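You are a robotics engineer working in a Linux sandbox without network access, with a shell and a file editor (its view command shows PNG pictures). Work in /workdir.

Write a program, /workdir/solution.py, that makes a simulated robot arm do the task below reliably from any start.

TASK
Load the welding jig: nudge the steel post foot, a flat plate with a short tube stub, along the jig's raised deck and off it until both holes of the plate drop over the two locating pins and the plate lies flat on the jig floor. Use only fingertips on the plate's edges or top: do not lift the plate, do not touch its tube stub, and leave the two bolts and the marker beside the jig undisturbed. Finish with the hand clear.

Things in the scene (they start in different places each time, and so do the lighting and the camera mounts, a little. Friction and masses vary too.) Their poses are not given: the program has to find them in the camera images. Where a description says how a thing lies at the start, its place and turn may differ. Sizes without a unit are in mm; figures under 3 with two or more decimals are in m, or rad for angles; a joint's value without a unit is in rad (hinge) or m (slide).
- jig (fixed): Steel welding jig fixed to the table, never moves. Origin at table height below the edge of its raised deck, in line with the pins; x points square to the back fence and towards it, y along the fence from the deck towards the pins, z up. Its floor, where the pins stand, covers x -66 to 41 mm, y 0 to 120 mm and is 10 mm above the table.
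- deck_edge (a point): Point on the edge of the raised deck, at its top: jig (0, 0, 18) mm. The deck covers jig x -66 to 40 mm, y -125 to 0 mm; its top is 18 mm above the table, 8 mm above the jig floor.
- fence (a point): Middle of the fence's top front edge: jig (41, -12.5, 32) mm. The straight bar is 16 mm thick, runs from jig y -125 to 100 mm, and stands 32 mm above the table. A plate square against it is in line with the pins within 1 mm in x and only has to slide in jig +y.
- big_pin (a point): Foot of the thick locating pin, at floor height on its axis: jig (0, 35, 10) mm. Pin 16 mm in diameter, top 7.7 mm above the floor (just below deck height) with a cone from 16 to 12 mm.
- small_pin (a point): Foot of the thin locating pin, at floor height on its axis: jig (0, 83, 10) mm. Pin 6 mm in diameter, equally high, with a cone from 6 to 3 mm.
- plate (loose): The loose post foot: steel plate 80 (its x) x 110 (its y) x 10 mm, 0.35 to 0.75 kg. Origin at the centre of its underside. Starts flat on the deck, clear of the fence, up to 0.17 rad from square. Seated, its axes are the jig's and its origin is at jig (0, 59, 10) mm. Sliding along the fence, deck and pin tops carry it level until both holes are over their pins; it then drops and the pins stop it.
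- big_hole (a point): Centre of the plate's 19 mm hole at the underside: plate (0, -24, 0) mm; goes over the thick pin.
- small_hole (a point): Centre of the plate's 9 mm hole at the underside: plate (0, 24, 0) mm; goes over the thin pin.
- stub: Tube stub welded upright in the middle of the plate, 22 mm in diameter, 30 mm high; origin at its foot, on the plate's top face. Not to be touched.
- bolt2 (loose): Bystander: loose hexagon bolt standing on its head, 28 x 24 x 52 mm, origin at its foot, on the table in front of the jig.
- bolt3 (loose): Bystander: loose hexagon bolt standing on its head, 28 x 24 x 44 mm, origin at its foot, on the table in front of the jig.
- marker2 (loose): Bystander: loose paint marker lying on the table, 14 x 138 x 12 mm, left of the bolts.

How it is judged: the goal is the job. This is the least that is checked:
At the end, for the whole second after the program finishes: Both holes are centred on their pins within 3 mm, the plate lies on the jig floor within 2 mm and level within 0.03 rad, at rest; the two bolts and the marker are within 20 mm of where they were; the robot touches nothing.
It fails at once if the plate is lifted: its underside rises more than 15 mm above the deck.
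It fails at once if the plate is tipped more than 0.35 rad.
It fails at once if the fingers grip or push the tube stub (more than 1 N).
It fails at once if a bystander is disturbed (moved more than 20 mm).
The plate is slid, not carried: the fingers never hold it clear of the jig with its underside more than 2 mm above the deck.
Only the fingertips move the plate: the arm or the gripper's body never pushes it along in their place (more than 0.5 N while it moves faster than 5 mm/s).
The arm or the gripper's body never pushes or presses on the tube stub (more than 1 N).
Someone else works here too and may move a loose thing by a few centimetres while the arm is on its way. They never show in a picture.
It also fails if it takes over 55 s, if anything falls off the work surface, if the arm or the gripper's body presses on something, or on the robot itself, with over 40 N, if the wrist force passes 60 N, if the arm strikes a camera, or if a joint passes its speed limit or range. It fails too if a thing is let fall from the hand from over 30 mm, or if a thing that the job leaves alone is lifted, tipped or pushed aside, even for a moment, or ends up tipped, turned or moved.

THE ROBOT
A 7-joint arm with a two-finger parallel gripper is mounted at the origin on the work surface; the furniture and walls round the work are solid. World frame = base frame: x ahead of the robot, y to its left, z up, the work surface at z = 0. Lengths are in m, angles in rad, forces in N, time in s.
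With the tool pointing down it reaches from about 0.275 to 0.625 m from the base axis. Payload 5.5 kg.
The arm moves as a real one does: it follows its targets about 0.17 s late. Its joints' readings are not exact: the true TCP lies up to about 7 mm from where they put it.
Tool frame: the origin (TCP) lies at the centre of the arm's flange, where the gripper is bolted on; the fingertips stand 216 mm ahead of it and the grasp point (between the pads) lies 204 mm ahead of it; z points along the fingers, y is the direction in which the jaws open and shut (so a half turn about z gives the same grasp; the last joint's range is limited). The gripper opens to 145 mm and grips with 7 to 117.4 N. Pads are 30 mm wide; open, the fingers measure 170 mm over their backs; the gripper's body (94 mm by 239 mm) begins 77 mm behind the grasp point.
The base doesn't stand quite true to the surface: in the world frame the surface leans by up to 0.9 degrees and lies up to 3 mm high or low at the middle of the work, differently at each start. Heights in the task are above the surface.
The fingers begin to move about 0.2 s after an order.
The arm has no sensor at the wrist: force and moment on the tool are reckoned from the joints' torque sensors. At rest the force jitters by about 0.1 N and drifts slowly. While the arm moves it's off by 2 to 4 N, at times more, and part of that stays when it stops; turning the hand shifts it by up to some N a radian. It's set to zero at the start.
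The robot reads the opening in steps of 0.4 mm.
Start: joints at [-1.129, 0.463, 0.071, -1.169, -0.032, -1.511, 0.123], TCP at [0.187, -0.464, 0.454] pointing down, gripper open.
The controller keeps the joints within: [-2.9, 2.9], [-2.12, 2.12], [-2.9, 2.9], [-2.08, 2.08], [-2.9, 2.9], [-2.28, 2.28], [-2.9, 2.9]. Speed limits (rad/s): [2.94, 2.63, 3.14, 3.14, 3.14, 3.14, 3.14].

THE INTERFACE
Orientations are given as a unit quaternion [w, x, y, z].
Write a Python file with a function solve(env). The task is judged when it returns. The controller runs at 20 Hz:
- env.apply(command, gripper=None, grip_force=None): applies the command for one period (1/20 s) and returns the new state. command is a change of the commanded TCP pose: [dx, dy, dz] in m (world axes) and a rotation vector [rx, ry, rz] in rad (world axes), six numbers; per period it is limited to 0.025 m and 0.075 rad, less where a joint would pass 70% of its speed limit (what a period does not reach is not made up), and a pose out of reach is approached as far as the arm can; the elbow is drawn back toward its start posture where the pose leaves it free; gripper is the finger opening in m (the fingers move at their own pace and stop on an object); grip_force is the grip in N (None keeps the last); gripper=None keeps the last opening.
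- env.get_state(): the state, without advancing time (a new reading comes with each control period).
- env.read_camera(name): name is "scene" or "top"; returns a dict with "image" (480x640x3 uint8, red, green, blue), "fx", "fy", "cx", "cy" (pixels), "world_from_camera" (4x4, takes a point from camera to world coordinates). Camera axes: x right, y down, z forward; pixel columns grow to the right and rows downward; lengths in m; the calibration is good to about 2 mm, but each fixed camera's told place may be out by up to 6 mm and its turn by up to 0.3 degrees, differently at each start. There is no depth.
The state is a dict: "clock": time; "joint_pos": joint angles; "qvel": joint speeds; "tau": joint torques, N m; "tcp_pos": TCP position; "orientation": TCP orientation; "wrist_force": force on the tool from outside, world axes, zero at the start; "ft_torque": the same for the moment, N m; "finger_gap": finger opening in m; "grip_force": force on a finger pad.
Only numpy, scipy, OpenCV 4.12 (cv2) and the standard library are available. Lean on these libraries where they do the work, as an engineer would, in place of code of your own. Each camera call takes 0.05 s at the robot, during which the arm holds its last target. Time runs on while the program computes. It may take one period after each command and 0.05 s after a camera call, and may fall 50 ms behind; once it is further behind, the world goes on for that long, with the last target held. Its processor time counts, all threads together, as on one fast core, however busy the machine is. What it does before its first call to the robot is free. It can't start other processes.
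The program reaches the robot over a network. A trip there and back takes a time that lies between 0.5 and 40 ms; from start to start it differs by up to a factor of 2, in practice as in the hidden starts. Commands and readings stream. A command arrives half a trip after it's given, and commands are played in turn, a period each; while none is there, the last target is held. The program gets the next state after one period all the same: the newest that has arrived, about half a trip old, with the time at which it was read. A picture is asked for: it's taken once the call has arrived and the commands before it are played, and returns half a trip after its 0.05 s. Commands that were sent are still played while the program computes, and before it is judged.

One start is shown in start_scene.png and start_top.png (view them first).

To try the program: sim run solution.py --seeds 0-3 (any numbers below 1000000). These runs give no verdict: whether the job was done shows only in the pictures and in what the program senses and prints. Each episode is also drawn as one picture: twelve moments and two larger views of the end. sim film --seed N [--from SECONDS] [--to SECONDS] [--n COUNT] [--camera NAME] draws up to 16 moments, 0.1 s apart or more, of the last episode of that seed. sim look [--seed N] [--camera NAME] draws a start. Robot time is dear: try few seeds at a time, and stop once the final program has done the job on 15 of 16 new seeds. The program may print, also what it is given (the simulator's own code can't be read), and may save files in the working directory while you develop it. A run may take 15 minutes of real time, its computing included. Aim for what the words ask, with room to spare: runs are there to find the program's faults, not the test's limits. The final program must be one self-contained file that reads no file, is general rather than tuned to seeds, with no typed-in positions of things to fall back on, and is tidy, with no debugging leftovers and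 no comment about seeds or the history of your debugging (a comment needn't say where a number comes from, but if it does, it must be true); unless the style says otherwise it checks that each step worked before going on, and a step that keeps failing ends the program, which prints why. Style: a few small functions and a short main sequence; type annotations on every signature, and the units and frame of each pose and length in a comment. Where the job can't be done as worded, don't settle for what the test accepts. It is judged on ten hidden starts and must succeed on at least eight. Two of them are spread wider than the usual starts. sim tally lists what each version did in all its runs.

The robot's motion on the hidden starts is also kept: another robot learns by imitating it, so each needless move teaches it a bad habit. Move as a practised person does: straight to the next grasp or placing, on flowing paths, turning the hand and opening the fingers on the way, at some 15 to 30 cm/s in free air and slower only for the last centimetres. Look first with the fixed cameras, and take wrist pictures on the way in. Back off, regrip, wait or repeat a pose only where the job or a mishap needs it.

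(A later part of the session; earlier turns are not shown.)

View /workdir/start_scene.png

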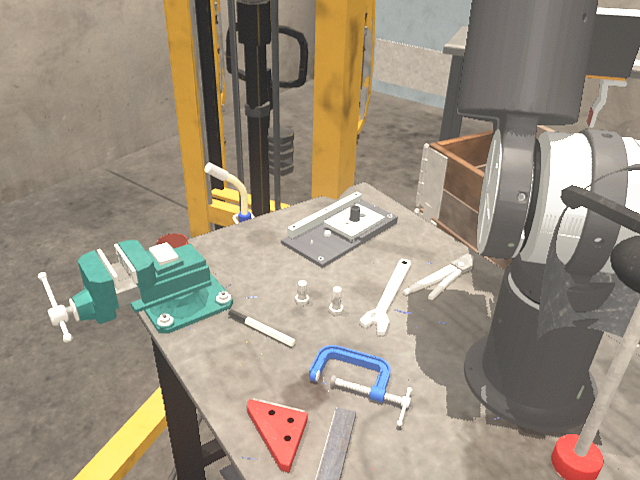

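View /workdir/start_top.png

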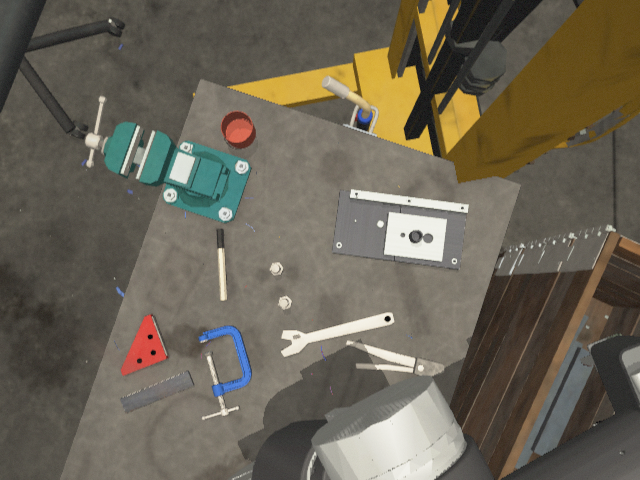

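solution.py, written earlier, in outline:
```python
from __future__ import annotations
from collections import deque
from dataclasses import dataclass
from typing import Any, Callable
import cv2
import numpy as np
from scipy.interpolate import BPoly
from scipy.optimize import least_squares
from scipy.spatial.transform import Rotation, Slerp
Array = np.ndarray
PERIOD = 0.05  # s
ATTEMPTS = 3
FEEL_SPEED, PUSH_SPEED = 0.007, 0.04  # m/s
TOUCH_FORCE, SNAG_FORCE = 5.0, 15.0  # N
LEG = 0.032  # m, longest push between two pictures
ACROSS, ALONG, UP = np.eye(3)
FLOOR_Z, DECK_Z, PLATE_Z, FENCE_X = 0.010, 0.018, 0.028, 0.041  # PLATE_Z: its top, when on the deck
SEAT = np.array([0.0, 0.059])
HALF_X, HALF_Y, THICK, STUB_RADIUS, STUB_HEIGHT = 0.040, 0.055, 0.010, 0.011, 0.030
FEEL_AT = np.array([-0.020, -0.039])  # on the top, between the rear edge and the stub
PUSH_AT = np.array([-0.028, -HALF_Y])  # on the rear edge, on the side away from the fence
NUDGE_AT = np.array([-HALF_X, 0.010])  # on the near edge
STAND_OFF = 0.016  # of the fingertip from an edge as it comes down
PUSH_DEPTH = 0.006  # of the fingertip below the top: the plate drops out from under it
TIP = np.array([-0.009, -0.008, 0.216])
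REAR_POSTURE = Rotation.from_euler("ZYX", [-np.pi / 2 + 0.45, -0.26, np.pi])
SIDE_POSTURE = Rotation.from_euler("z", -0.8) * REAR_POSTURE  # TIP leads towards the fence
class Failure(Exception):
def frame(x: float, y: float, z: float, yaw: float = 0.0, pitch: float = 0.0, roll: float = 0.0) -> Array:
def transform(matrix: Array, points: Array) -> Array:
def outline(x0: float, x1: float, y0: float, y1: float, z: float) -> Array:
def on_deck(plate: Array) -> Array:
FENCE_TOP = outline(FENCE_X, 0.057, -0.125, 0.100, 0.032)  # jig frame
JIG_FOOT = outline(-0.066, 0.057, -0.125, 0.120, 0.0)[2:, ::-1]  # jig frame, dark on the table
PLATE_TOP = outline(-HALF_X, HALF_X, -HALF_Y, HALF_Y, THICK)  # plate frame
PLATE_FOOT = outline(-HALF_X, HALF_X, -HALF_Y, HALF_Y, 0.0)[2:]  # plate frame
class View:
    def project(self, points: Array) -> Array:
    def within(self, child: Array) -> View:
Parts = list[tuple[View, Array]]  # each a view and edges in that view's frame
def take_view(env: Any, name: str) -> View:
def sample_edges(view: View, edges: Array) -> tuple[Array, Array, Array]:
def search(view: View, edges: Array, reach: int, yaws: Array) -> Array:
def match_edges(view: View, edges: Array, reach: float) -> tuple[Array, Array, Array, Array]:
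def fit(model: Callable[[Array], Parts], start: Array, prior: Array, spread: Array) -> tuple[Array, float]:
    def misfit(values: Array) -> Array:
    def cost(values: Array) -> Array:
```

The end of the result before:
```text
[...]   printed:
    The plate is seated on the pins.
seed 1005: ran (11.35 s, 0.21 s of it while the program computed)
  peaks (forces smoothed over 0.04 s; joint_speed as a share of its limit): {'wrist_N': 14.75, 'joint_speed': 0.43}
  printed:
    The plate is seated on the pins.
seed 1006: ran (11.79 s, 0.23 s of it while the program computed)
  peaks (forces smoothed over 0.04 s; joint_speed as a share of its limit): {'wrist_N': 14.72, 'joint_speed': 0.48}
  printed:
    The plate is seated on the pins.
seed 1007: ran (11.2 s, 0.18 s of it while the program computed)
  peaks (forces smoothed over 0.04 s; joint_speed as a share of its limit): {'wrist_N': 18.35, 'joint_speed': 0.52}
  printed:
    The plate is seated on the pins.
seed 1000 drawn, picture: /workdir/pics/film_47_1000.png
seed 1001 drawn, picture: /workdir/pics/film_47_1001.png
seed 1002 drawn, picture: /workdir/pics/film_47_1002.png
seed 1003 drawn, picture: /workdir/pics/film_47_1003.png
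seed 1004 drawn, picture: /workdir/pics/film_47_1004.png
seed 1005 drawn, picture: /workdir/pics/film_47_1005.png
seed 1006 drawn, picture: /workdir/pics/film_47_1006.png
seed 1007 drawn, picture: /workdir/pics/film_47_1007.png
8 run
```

```bash
cd /workdir; sim run solution.py --seeds 1008-1015 | grep -v "drawn\|printed"; python3 -c "
import cv2,glob,numpy as np
I=[]
for s in range(1000,1016):
    im=cv2.imread(glob.glob(f'pics/film_*_{s}.png')[0])
    I.append(cv2.putText(cv2.resize(im[820:1010,790:1010],None,fx=2.2,fy=2.2,interpolation=cv2.INTER_CUBIC),str(s),(5,20),0,.7,(0,255,255),2))
cv2.imwrite('z.png',np.vstack([np.hstack(I[k:k+4]) for k in range(0,16,4)]))"; sim tally
```

View /workdir/z.png

```text
seed 1008: ran (10.78 s, 0.2 s of it while the program computed)
  peaks (forces smoothed over 0.04 s; joint_speed as a share of its limit): {'wrist_N': 17.79, 'joint_speed': 0.43}
    The plate is seated on the pins.
seed 1009: ran (11.66 s, 0.23 s of it while the program computed)
  peaks (forces smoothed over 0.04 s; joint_speed as a share of its limit): {'wrist_N': 15.49, 'joint_speed': 0.47}
    The plate is seated on the pins.
seed 1010: ran (10.69 s, 0.22 s of it while the program computed)
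  peaks (forces smoothed over 0.04 s; joint_speed as a share of its limit): {'wrist_N': 19.6, 'joint_speed': 0.42}
    The plate is seated on the pins.
seed 1011: ran (11.78 s, 0.22 s of it while the program computed)
  peaks (forces smoothed over 0.04 s; joint_speed as a share of its limit): {'wrist_N': 17.61, 'joint_speed': 0.49}
    The plate is seated on the pins.
seed 1012: ran (11.08 s, 0.23 s of it while the program computed)
  peaks (forces smoothed over 0.04 s; joint_speed as a share of its limit): {'wrist_N': 16.87, 'joint_speed': 0.45}
    The plate is seated on the pins.
seed 1013: stopped at 3.43 s: the arm or the gripper's body pressed on something with over 40 N (arm upper on helmet_stand_c1) (3.43 s, 0.17 s of it while the program computed)
  peaks (forces smoothed over 0.04 s; joint_speed as a share of its limit): {'wrist_N': 1.46, 'joint_speed': 0.49}
seed 1014: ran (12.11 s, 0.23 s of it while the program computed)
  peaks (forces smoothed over 0.04 s; joint_speed as a share of its limit): {'wrist_N': 22.05, 'joint_speed': 0.45}
    The plate is seated on the pins.
seed 1015: ran (11.89 s, 0.23 s of it while the program computed)
  peaks (forces smoothed over 0.04 s; joint_speed as a share of its limit): {'wrist_N': 17.28, 'joint_speed': 0.55}
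    The plate is seated on the pins.
8 run
version 1, grab.py: 2 runs, on seeds 0-1; peak wrist force 0 N, highest fall 0 mm, largest shift of a thing to be left alone 0 mm
version 2, grab.py: 20 runs, on seeds 0-9,12,16,20,23,25,35,45,49,51-52; peak wrist force 0 N, highest fall 0 mm, largest shift of a thing to be left alone 0 mm
version 3, probe.py: 1 runs, on seeds 1; peak wrist force 60 N, highest fall 0 mm, largest shift of a thing to be left alone 0 mm
version 4, probe.py: 1 runs, on seeds 1; peak wrist force 31 N, highest fall 0 mm, largest shift of a thing to be left alone 0 mm
version 5, dev.py: 2 runs, on seeds 0,12; peak wrist force 11 N, highest fall 1 mm, largest shift of a thing to be left alone 0 mm
version 6, dev.py: 5 runs, on seeds 2,16,20,35,52; peak wrist force 19 N, highest fall 2 mm, largest shift of a thing to be left alone 0 mm
version 7, dev.py: 6 runs, on seeds 7,20,23,35,42,51; peak wrist force 22 N, highest fall 2 mm, largest shift of a thing to be left alone 0 mm
version 8, dev1.py: 1 runs, on seeds 49; peak wrist force 19 N, highest fall 2 mm, largest shift of a thing to be left alone 0 mm
version 9, dev2.py: 1 runs, on seeds 34; peak wrist force 21 N, highest fall 1 mm, largest shift of a thing to be left alone 0 mm
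version 10, solution.py as it stands: 16 runs, on seeds 1000-1015; peak wrist force 22 N, highest fall 2 mm, largest shift of a thing to be left alone 0 mm
```

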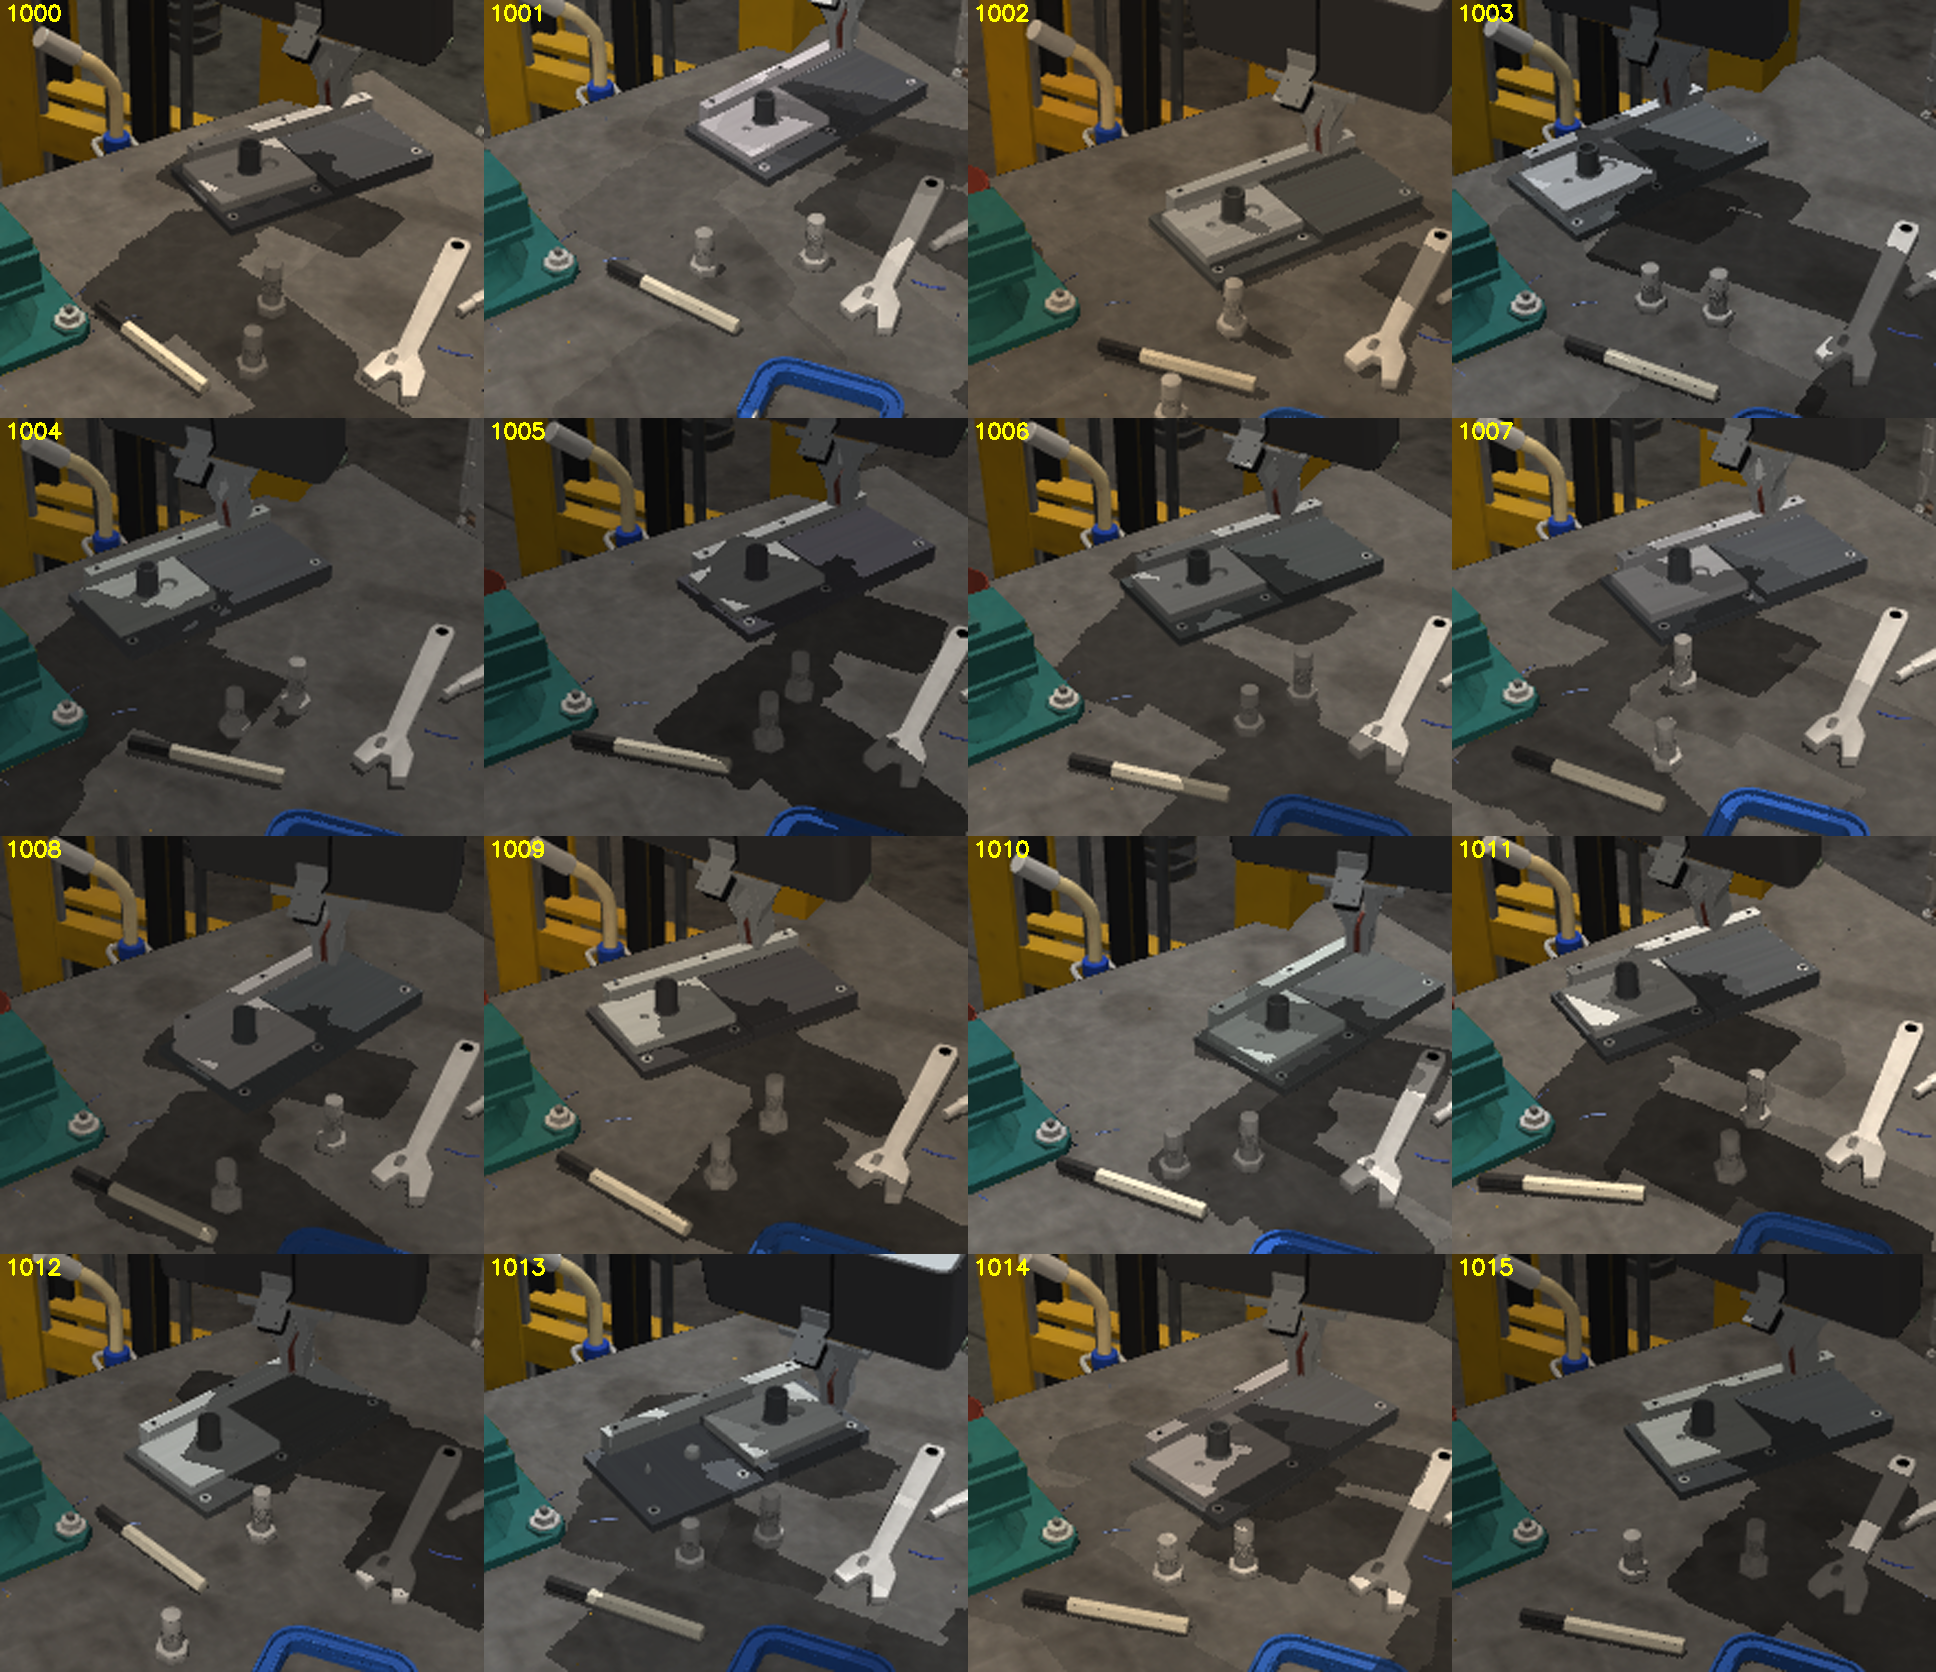

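View /workdir/pics/film_48_1013.png

```bash
cd /workdir; ls pics/*1013*; cat > t11.py <<'E'
import pickle,glob,numpy as np
np.set_printoptions(precision=2,suppress=True,linewidth=200)
for f in sorted(glob.glob('data/r_*')):
    log,pics=pickle.load(open(f,'rb'));Q=np.array([s['joint_pos'] for c,s in log]);P=np.array([s['tcp_pos'] for c,s in log])
    print(f[7:14],P[70],'q@70',Q[70],'end',Q[-25],'q2 range',Q[:,1].min().round(2),Q[:,1].max().round(2))
print(Q[:70:5])
E
python3 t11.py
```

```text
The path /workdir/pics/film_48_1013.png does not exist. Please provide a valid path.
```

```text
pics/film_55_1013.png
3424684 [ 0.48 -0.12  0.25] q@70 [-0.03  0.63 -0.02 -1.7  -0.37 -0.81  1.71] end [ 0.17  0.8  -0.11 -1.44 -0.25 -0.92  1.75] q2 range 0.12 0.8
3482427 [ 0.36 -0.18  0.24] q@70 [-0.09  0.51 -0.18 -2.01 -0.31 -0.55  1.49] end [ 0.22  0.62 -0.31 -1.9  -0.15 -0.61  1.56] q2 range 0.04 0.63
3485165 [ 0.42 -0.09  0.25] q@70 [ 0.03  0.51 -0.03 -1.94 -0.39 -0.67  1.64] end [ 0.28  0.64 -0.2  -1.79 -0.21 -0.69  1.61] q2 range 0.02 0.65
3511553 [ 0.39 -0.12  0.24] q@70 [ 0.01  0.5  -0.08 -1.99 -0.38 -0.66  1.75] end [ 0.23  0.63 -0.21 -1.82 -0.22 -0.71  1.74] q2 range 0.0 0.63
3522101 [ 0.42 -0.18  0.24] q@70 [-0.13  0.58 -0.1  -1.83 -0.33 -0.66  1.48] end [ 0.16  0.69 -0.2  -1.69 -0.2  -0.74  1.59] q2 range 0.13 0.7
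3574249 [ 0.52 -0.12  0.25] q@70 [-0.06  0.71  0.02 -1.53 -0.35 -0.87  1.54] end [ 0.17  0.82 -0.07 -1.39 -0.27 -0.93  1.65] q2 range 0.2 0.9
3575653 [ 0.39 -0.05  0.24] q@70 [ 0.12  0.48 -0.03 -2.01 -0.37 -0.7   1.89] end [ 0.34  0.65 -0.19 -1.77 -0.19 -0.77  1.84] q2 range -0.06 0.65
3667406 [ 0.38 -0.11  0.24] q@70 [ 0.03  0.49 -0.11 -2.01 -0.34 -0.62  1.69] end [ 0.27  0.62 -0.25 -1.87 -0.18 -0.66  1.68] q2 range -0.01 0.62
3692620 [ 0.41 -0.06  0.25] q@70 [ 0.1   0.5  -0.03 -1.98 -0.42 -0.67  1.79] end [ 0.44  0.66 -0.21 -1.76 -0.22 -0.75  1.82] q2 range -0.03 0.67
3709359 [ 0.47 -0.09  0.25] q@70 [ 0.01  0.62  0.01 -1.72 -0.37 -0.84  1.81] end [ 0.16  0.77 -0.09 -1.49 -0.25 -0.91  1.8 ] q2 range 0.09 0.78
3730840 [ 0.49 -0.14  0.24] q@70 [-0.08  0.66 -0.03 -1.65 -0.32 -0.75  1.38] end [ 0.19  0.77 -0.14 -1.51 -0.22 -0.82  1.49] q2 range 0.19 0.77
3755345 [ 0.49 -0.04  0.25] q@70 [ 0.07  0.64  0.06 -1.65 -0.37 -0.92  1.9 ] end [ 0.26  0.8  -0.06 -1.42 -0.24 -0.99  1.89] q2 range 0.08 0.8
3803207 [ 0.45 -0.1   0.24] q@70 [ 0.01  0.58 -0.02 -1.82 -0.37 -0.72  1.61] end [ 0.22  0.68 -0.13 -1.72 -0.27 -0.74  1.67] q2 range 0.08 0.81
[[-1.13  0.46  0.07 -1.17 -0.03 -1.51  0.12]
 [-1.12  0.45  0.07 -1.18 -0.03 -1.51  0.13]
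 [-1.05  0.39  0.05 -1.28 -0.02 -1.47  0.19]
 [-0.9   0.28  0.02 -1.44 -0.02 -1.38  0.33]
 [-0.7   0.17  0.01 -1.62 -0.05 -1.27  0.57]
 [-0.49  0.09  0.03 -1.78 -0.13 -1.17  0.88]
 [-0.3   0.09  0.09 -1.87 -0.23 -1.09  1.21]
 [-0.17  0.19  0.12 -1.89 -0.32 -1.01  1.46]
 [-0.1   0.34  0.13 -1.86 -0.37 -0.92  1.59]
 [-0.08  0.44  0.11 -1.83 -0.4  -0.86  1.62]
 [-0.06  0.49  0.08 -1.82 -0.41 -0.81  1.63]
 [-0.04  0.54  0.04 -1.82 -0.41 -0.76  1.63]
 [-0.02  0.56  0.02 -1.82 -0.41 -0.74  1.64]
 [-0.01  0.57 -0.   -1.82 -0.39 -0.73  1.63]]
```

View /workdir/pics/film_55_1013.png

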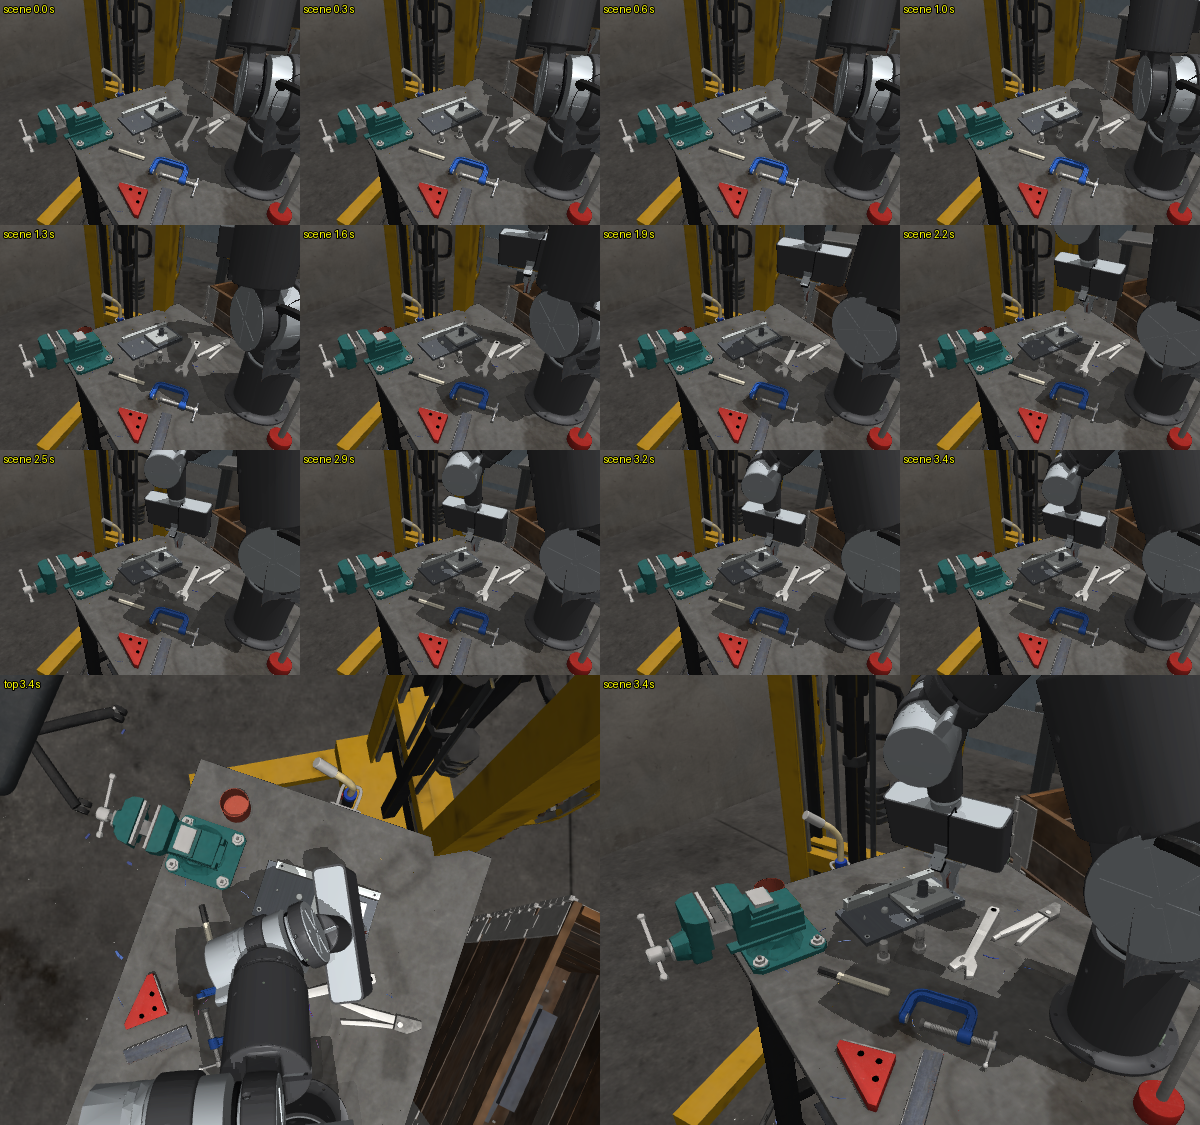

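```bash
cd /workdir; for s in $(seq 1000 1015); do f=$(sim look --seed $s --camera top | cut -d' ' -f2); mv $f data/look_$s.png; done; cat > t12.py <<'E'
from solution import *
import pickle,glob
np.set_printoptions(precision=3,suppress=True,linewidth=200)
# elbow angle against wrist-to-shoulder distance, from the logged runs
P=[];Z=[];Q=[]
for f in glob.glob('data/r_*'):
    for c,s in pickle.load(open(f,'rb'))[0][::3]:
        P.append(s['tcp_pos']);Z.append(Rotation.from_quat(np.roll(s['orientation'],-1)).apply([0,0,1]));Q.append(s['joint_pos'][3])
P,Z,Q=map(np.array,(P,Z,Q))
def cosq(v,P,Z): return v[2]*np.sum((P-v[0]*Z-[0,0,v[1]])**2,axis=-1)+v[3]
r=least_squares(lambda v:cosq(v,P,Z)-np.cos(Q),[.2,.3,3,-1]);print('fit',r.x,'rms',r.fun.std())
# register each uncalibrated picture on a calibrated one by the table's fixed clutter
c=pickle.load(open('data/g_3741926.pkl','rb'))['top'];ref=c['image'].copy();sift=cv2.SIFT_create()
m=np.zeros((480,640),np.uint8);m[310:450,110:420]=255;m[130:235,150:260]=255
k0,d0=sift.detectAndCompute(ref,m);out=[]
for i in [*range(10,58),*range(1000,1016)]:
    im=cv2.imread(f'data/look_{i}.png')[:,:,::-1].copy();k,d=sift.detectAndCompute(im,None)
    M=[a for a,b in cv2.BFMatcher().knnMatch(d0,d,k=2) if a.distance<.75*b.distance]
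    A,_=cv2.estimateAffinePartial2D(np.float32([k[a.trainIdx].pt for a in M]),np.float32([k0[a.queryIdx].pt for a in M]),ransacReprojThreshold=2)
    c['image']=cv2.warpAffine(im,A,(640,480))
    class E: read_camera=lambda s,n:c
    top=take_view(E(),'top');J=frame(.45,0,0)
    for reach,yaws in ((130,np.arange(-1,1,.05)),(25,np.linspace(-.03,.03,7))):
        x,y,a=search(top.within(J),FENCE_TOP,reach,yaws);J=J@frame(x,y,0,a)
    p,_=find_plate(top.within(J),PLATE_TOP,np.array([0,-.04]),40)
    R=Rotation.from_matrix(J[:3,:3])*REAR_POSTURE;tip=transform(J@on_deck(p),np.r_[FEEL_AT,.01])
    out.append((-np.arccos(cosq(r.x,tip-R.apply(TIP),R.apply([0,0,1]))),i,J[0,3],J[1,3]))
for o in sorted(out)[:12]: print(np.array(o))
print(len(out))
E
OPENBLAS_NUM_THREADS=1 python3 t12.py
```

```text
fit [ 0.238  0.373  3.964 -1.022] rms 0.032453969647100116
[-2.106 54.     0.421 -0.155]
[-2.072 32.     0.415 -0.15 ]
[-2.059 13.     0.445 -0.1  ]
[  -2.054 1002.       0.45    -0.078]
[-2.026 17.     0.456 -0.076]
[  -2.025 1010.       0.438   -0.14 ]
[  -2.019 1014.       0.459   -0.059]
[-2.017 26.     0.457 -0.073]
[  -2.011 1015.       0.458   -0.101]
[-2.002 51.     0.435 -0.155]
[  -1.998 1008.       0.465   -0.07 ]
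[  -1.988 1013.       0.466   -0.023]
64
```

```bash
cd /workdir; sim film --seed 1013 --from 3.4 --to 3.43 --n 1 --camera scene; sim film --seed 20 --from 3.5 --to 11 --n 2 --camera scene;  sim film --seed 1013 --from 2.0 --to 3.4 --n 6 --camera top; for s in 1013 20 2 1014; do sim look --seed $s --camera scene; done; python3 -c "
import glob,os,cv2,numpy as np
F=sorted(glob.glob('pics/*'),key=os.path.getmtime)[-7:];I=[cv2.imread(f) for f in F];print(F,[i.shape for i in I])
W=1800
pad=lambda i:np.pad(i,((0,0),(0,W-i.shape[1]),(0,0)))
g=lambda i:(255*(i/255)**.6).astype(np.uint8)
cv2.imwrite('z.png',np.vstack([pad(g(i)) for i in I[:3]]+[pad(np.hstack([i[:,190:] for i in I[3:]]))]))"
```

View /workdir/z.png

```text
picture: /workdir/pics/part_0_1013.png
picture: /workdir/pics/part_1_20.png
picture: /workdir/pics/part_2_1013.png
picture: /workdir/pics/look_69.png
picture: /workdir/pics/look_70.png
picture: /workdir/pics/look_71.png
picture: /workdir/pics/look_72.png
['pics/part_0_1013.png', 'pics/part_1_20.png', 'pics/part_2_1013.png', 'pics/look_69.png', 'pics/look_70.png', 'pics/look_71.png', 'pics/look_72.png'] [(450, 1200, 3), (450, 1200, 3), (600, 1200, 3), (480, 640, 3), (480, 640, 3), (480, 640, 3), (480, 640, 3)]
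```

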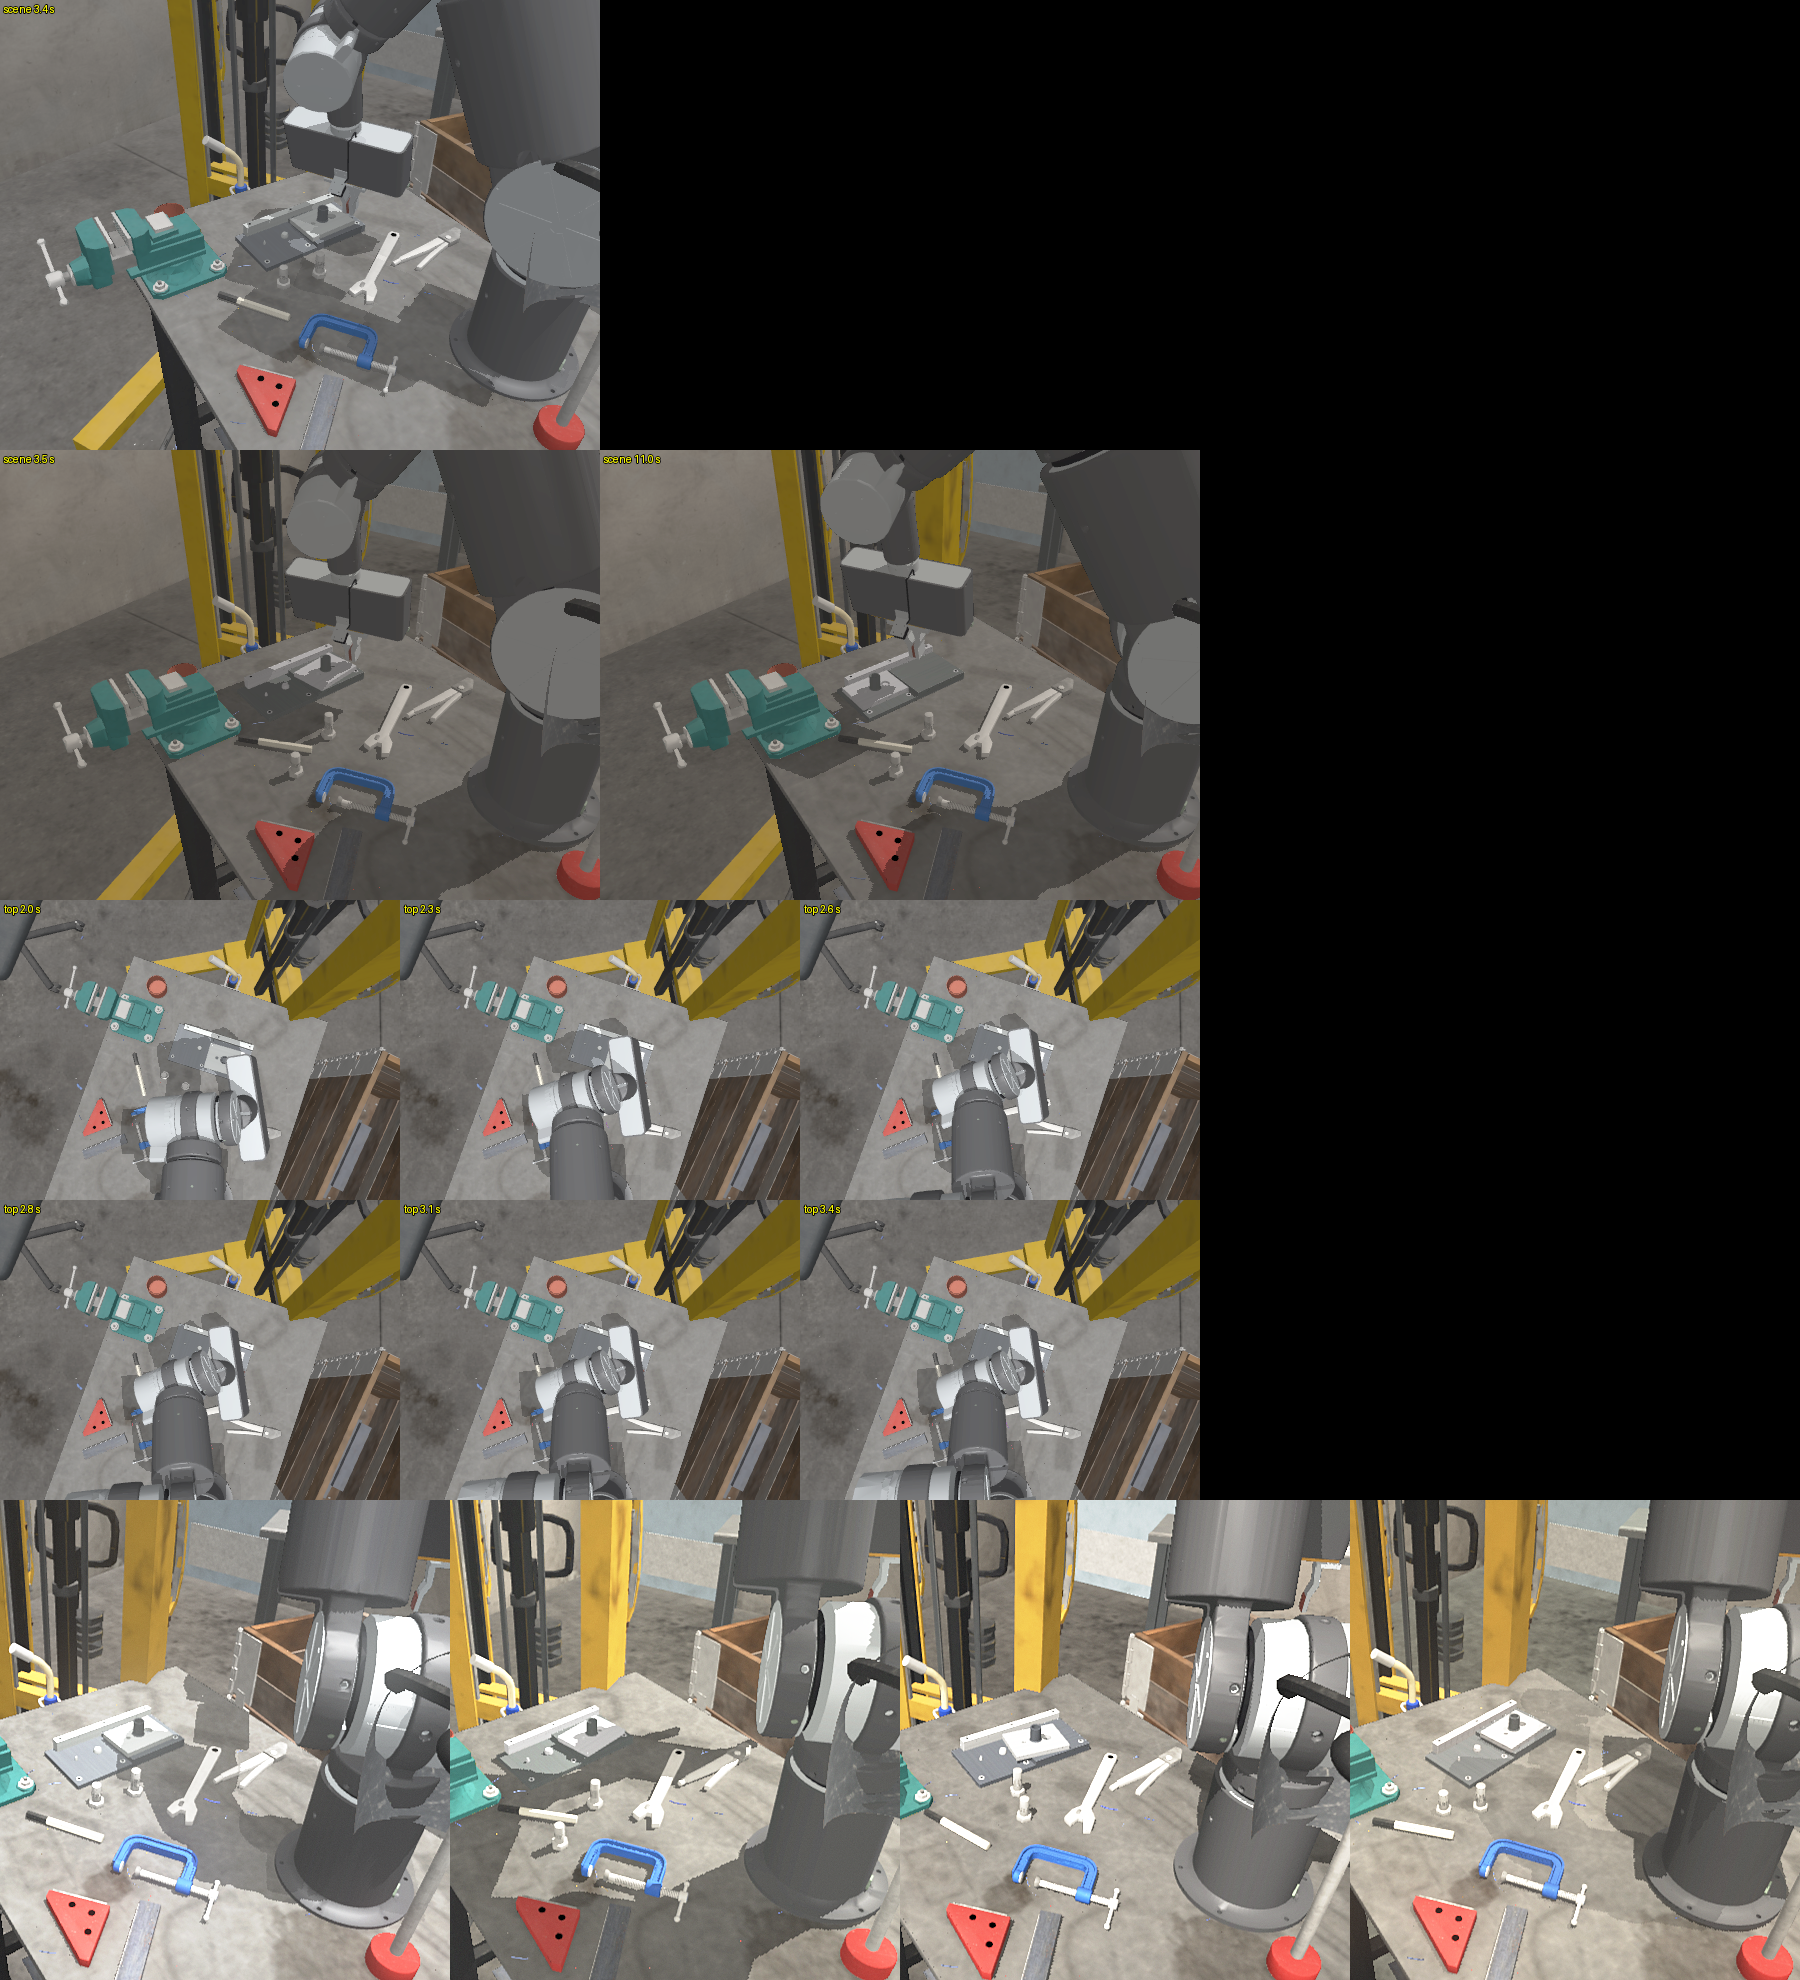

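```bash
cd /workdir; cat > t13.py <<'E'
import pickle,glob,numpy as np
np.set_printoptions(precision=1,suppress=True,linewidth=220)
for f in sorted(glob.glob('data/r_*')):
    log,pics=pickle.load(open(f,'rb'));Q=np.array([s['joint_pos'] for c,s in log]);T=np.array([s['tau'] for c,s in log]);F=np.array([s['wrist_force'] for c,s in log])
    B=np.arange(-.1,.46,.05);k=np.arange(len(Q))>45
    print(f[7:14],'q1max %.2f'%Q[:,0].max(),'tau1 by q1:',np.array([np.median(T[m,0]) if (m:=k&(abs(Q[:,0]-b)<.025)).any() else np.nan for b in B]),'max',np.abs(T[k,0]).max().round(1),'Fxy max',np.abs(F[k,:2]).max().round(1))
E
python3 t13.py
```

```text
3424684 q1max 0.18 tau1 by q1: [17.2 15.5 15.3 15.  16.7 16.2 13.3  nan  nan  nan  nan  nan] max 26.0 Fxy max 6.7
3482427 q1max 0.23 tau1 by q1: [15.5 14.6 17.2 17.  17.1 16.7 14.6 13.1  nan  nan  nan  nan] max 32.7 Fxy max 4.7
3485165 q1max 0.29 tau1 by q1: [ nan 16.6 14.9 15.1 14.2 16.8 15.8 15.9 12.4  nan  nan  nan] max 30.1 Fxy max 5.9
3511553 q1max 0.24 tau1 by q1: [20.6 15.5 16.6 14.4 16.7 18.4 16.6 13.5  nan  nan  nan  nan] max 29.7 Fxy max 4.3
3522101 q1max 0.17 tau1 by q1: [16.3 17.7 17.9 18.2 17.4 14.2  nan  nan  nan  nan  nan  nan] max 29.3 Fxy max 5.0
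3574249 q1max 0.18 tau1 by q1: [11.4 13.4 13.7  5.8 11.5 13.2 11.7  nan  nan  nan  nan  nan] max 28.7 Fxy max 13.5
3575653 q1max 0.34 tau1 by q1: [ nan  nan 20.9 14.4 15.5 15.1 14.7 15.6 15.8 13.7  nan  nan] max 25.6 Fxy max 4.5
3667406 q1max 0.28 tau1 by q1: [21.5 14.4 15.2 14.6 16.9 16.8 15.3 14.7 13.3  nan  nan  nan] max 30.4 Fxy max 5.5
3692620 q1max 0.45 tau1 by q1: [ nan  nan 17.9 15.1 15.9 15.5 17.2 17.  16.2 16.4 16.9 11.7] max 29.9 Fxy max 3.8
3709359 q1max 0.17 tau1 by q1: [ nan 16.1 16.  15.3 15.5 13.8  nan  nan  nan  nan  nan  nan] max 24.0 Fxy max 4.2
3730840 q1max 0.20 tau1 by q1: [13.9 14.4 15.5 15.  15.2 14.5 12.5  nan  nan  nan  nan  nan] max 32.3 Fxy max 4.8
3755345 q1max 0.26 tau1 by q1: [ nan  nan 16.1 14.7 15.2 14.7 16.2 14.7  nan  nan  nan  nan] max 25.8 Fxy max 4.7
3803207 q1max 0.35 tau1 by q1: [  nan  15.4  15.1  15.1  14.4  16.2 -12.9  -8.1 -13.9 -14.4   nan   nan] max 32.9 Fxy max 16.0
```

```bash
cd /workdir; mkdir -p scratch; for f in *.py z.png data; do [ $f != solution.py ] && mv $f scratch/; done; rm -rf __pycache__; ls; grep -c "DEV\|seed" solution.py; sim tally | tail -1
```

```text
pics
scratch
solution.py
start_scene.png
start_top.png
0
version 10, solution.py as it stands: 16 runs, on seeds 1000-1015; peak wrist force 22 N, highest fall 2 mm, largest shift of a thing to be left alone 0 mm
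```

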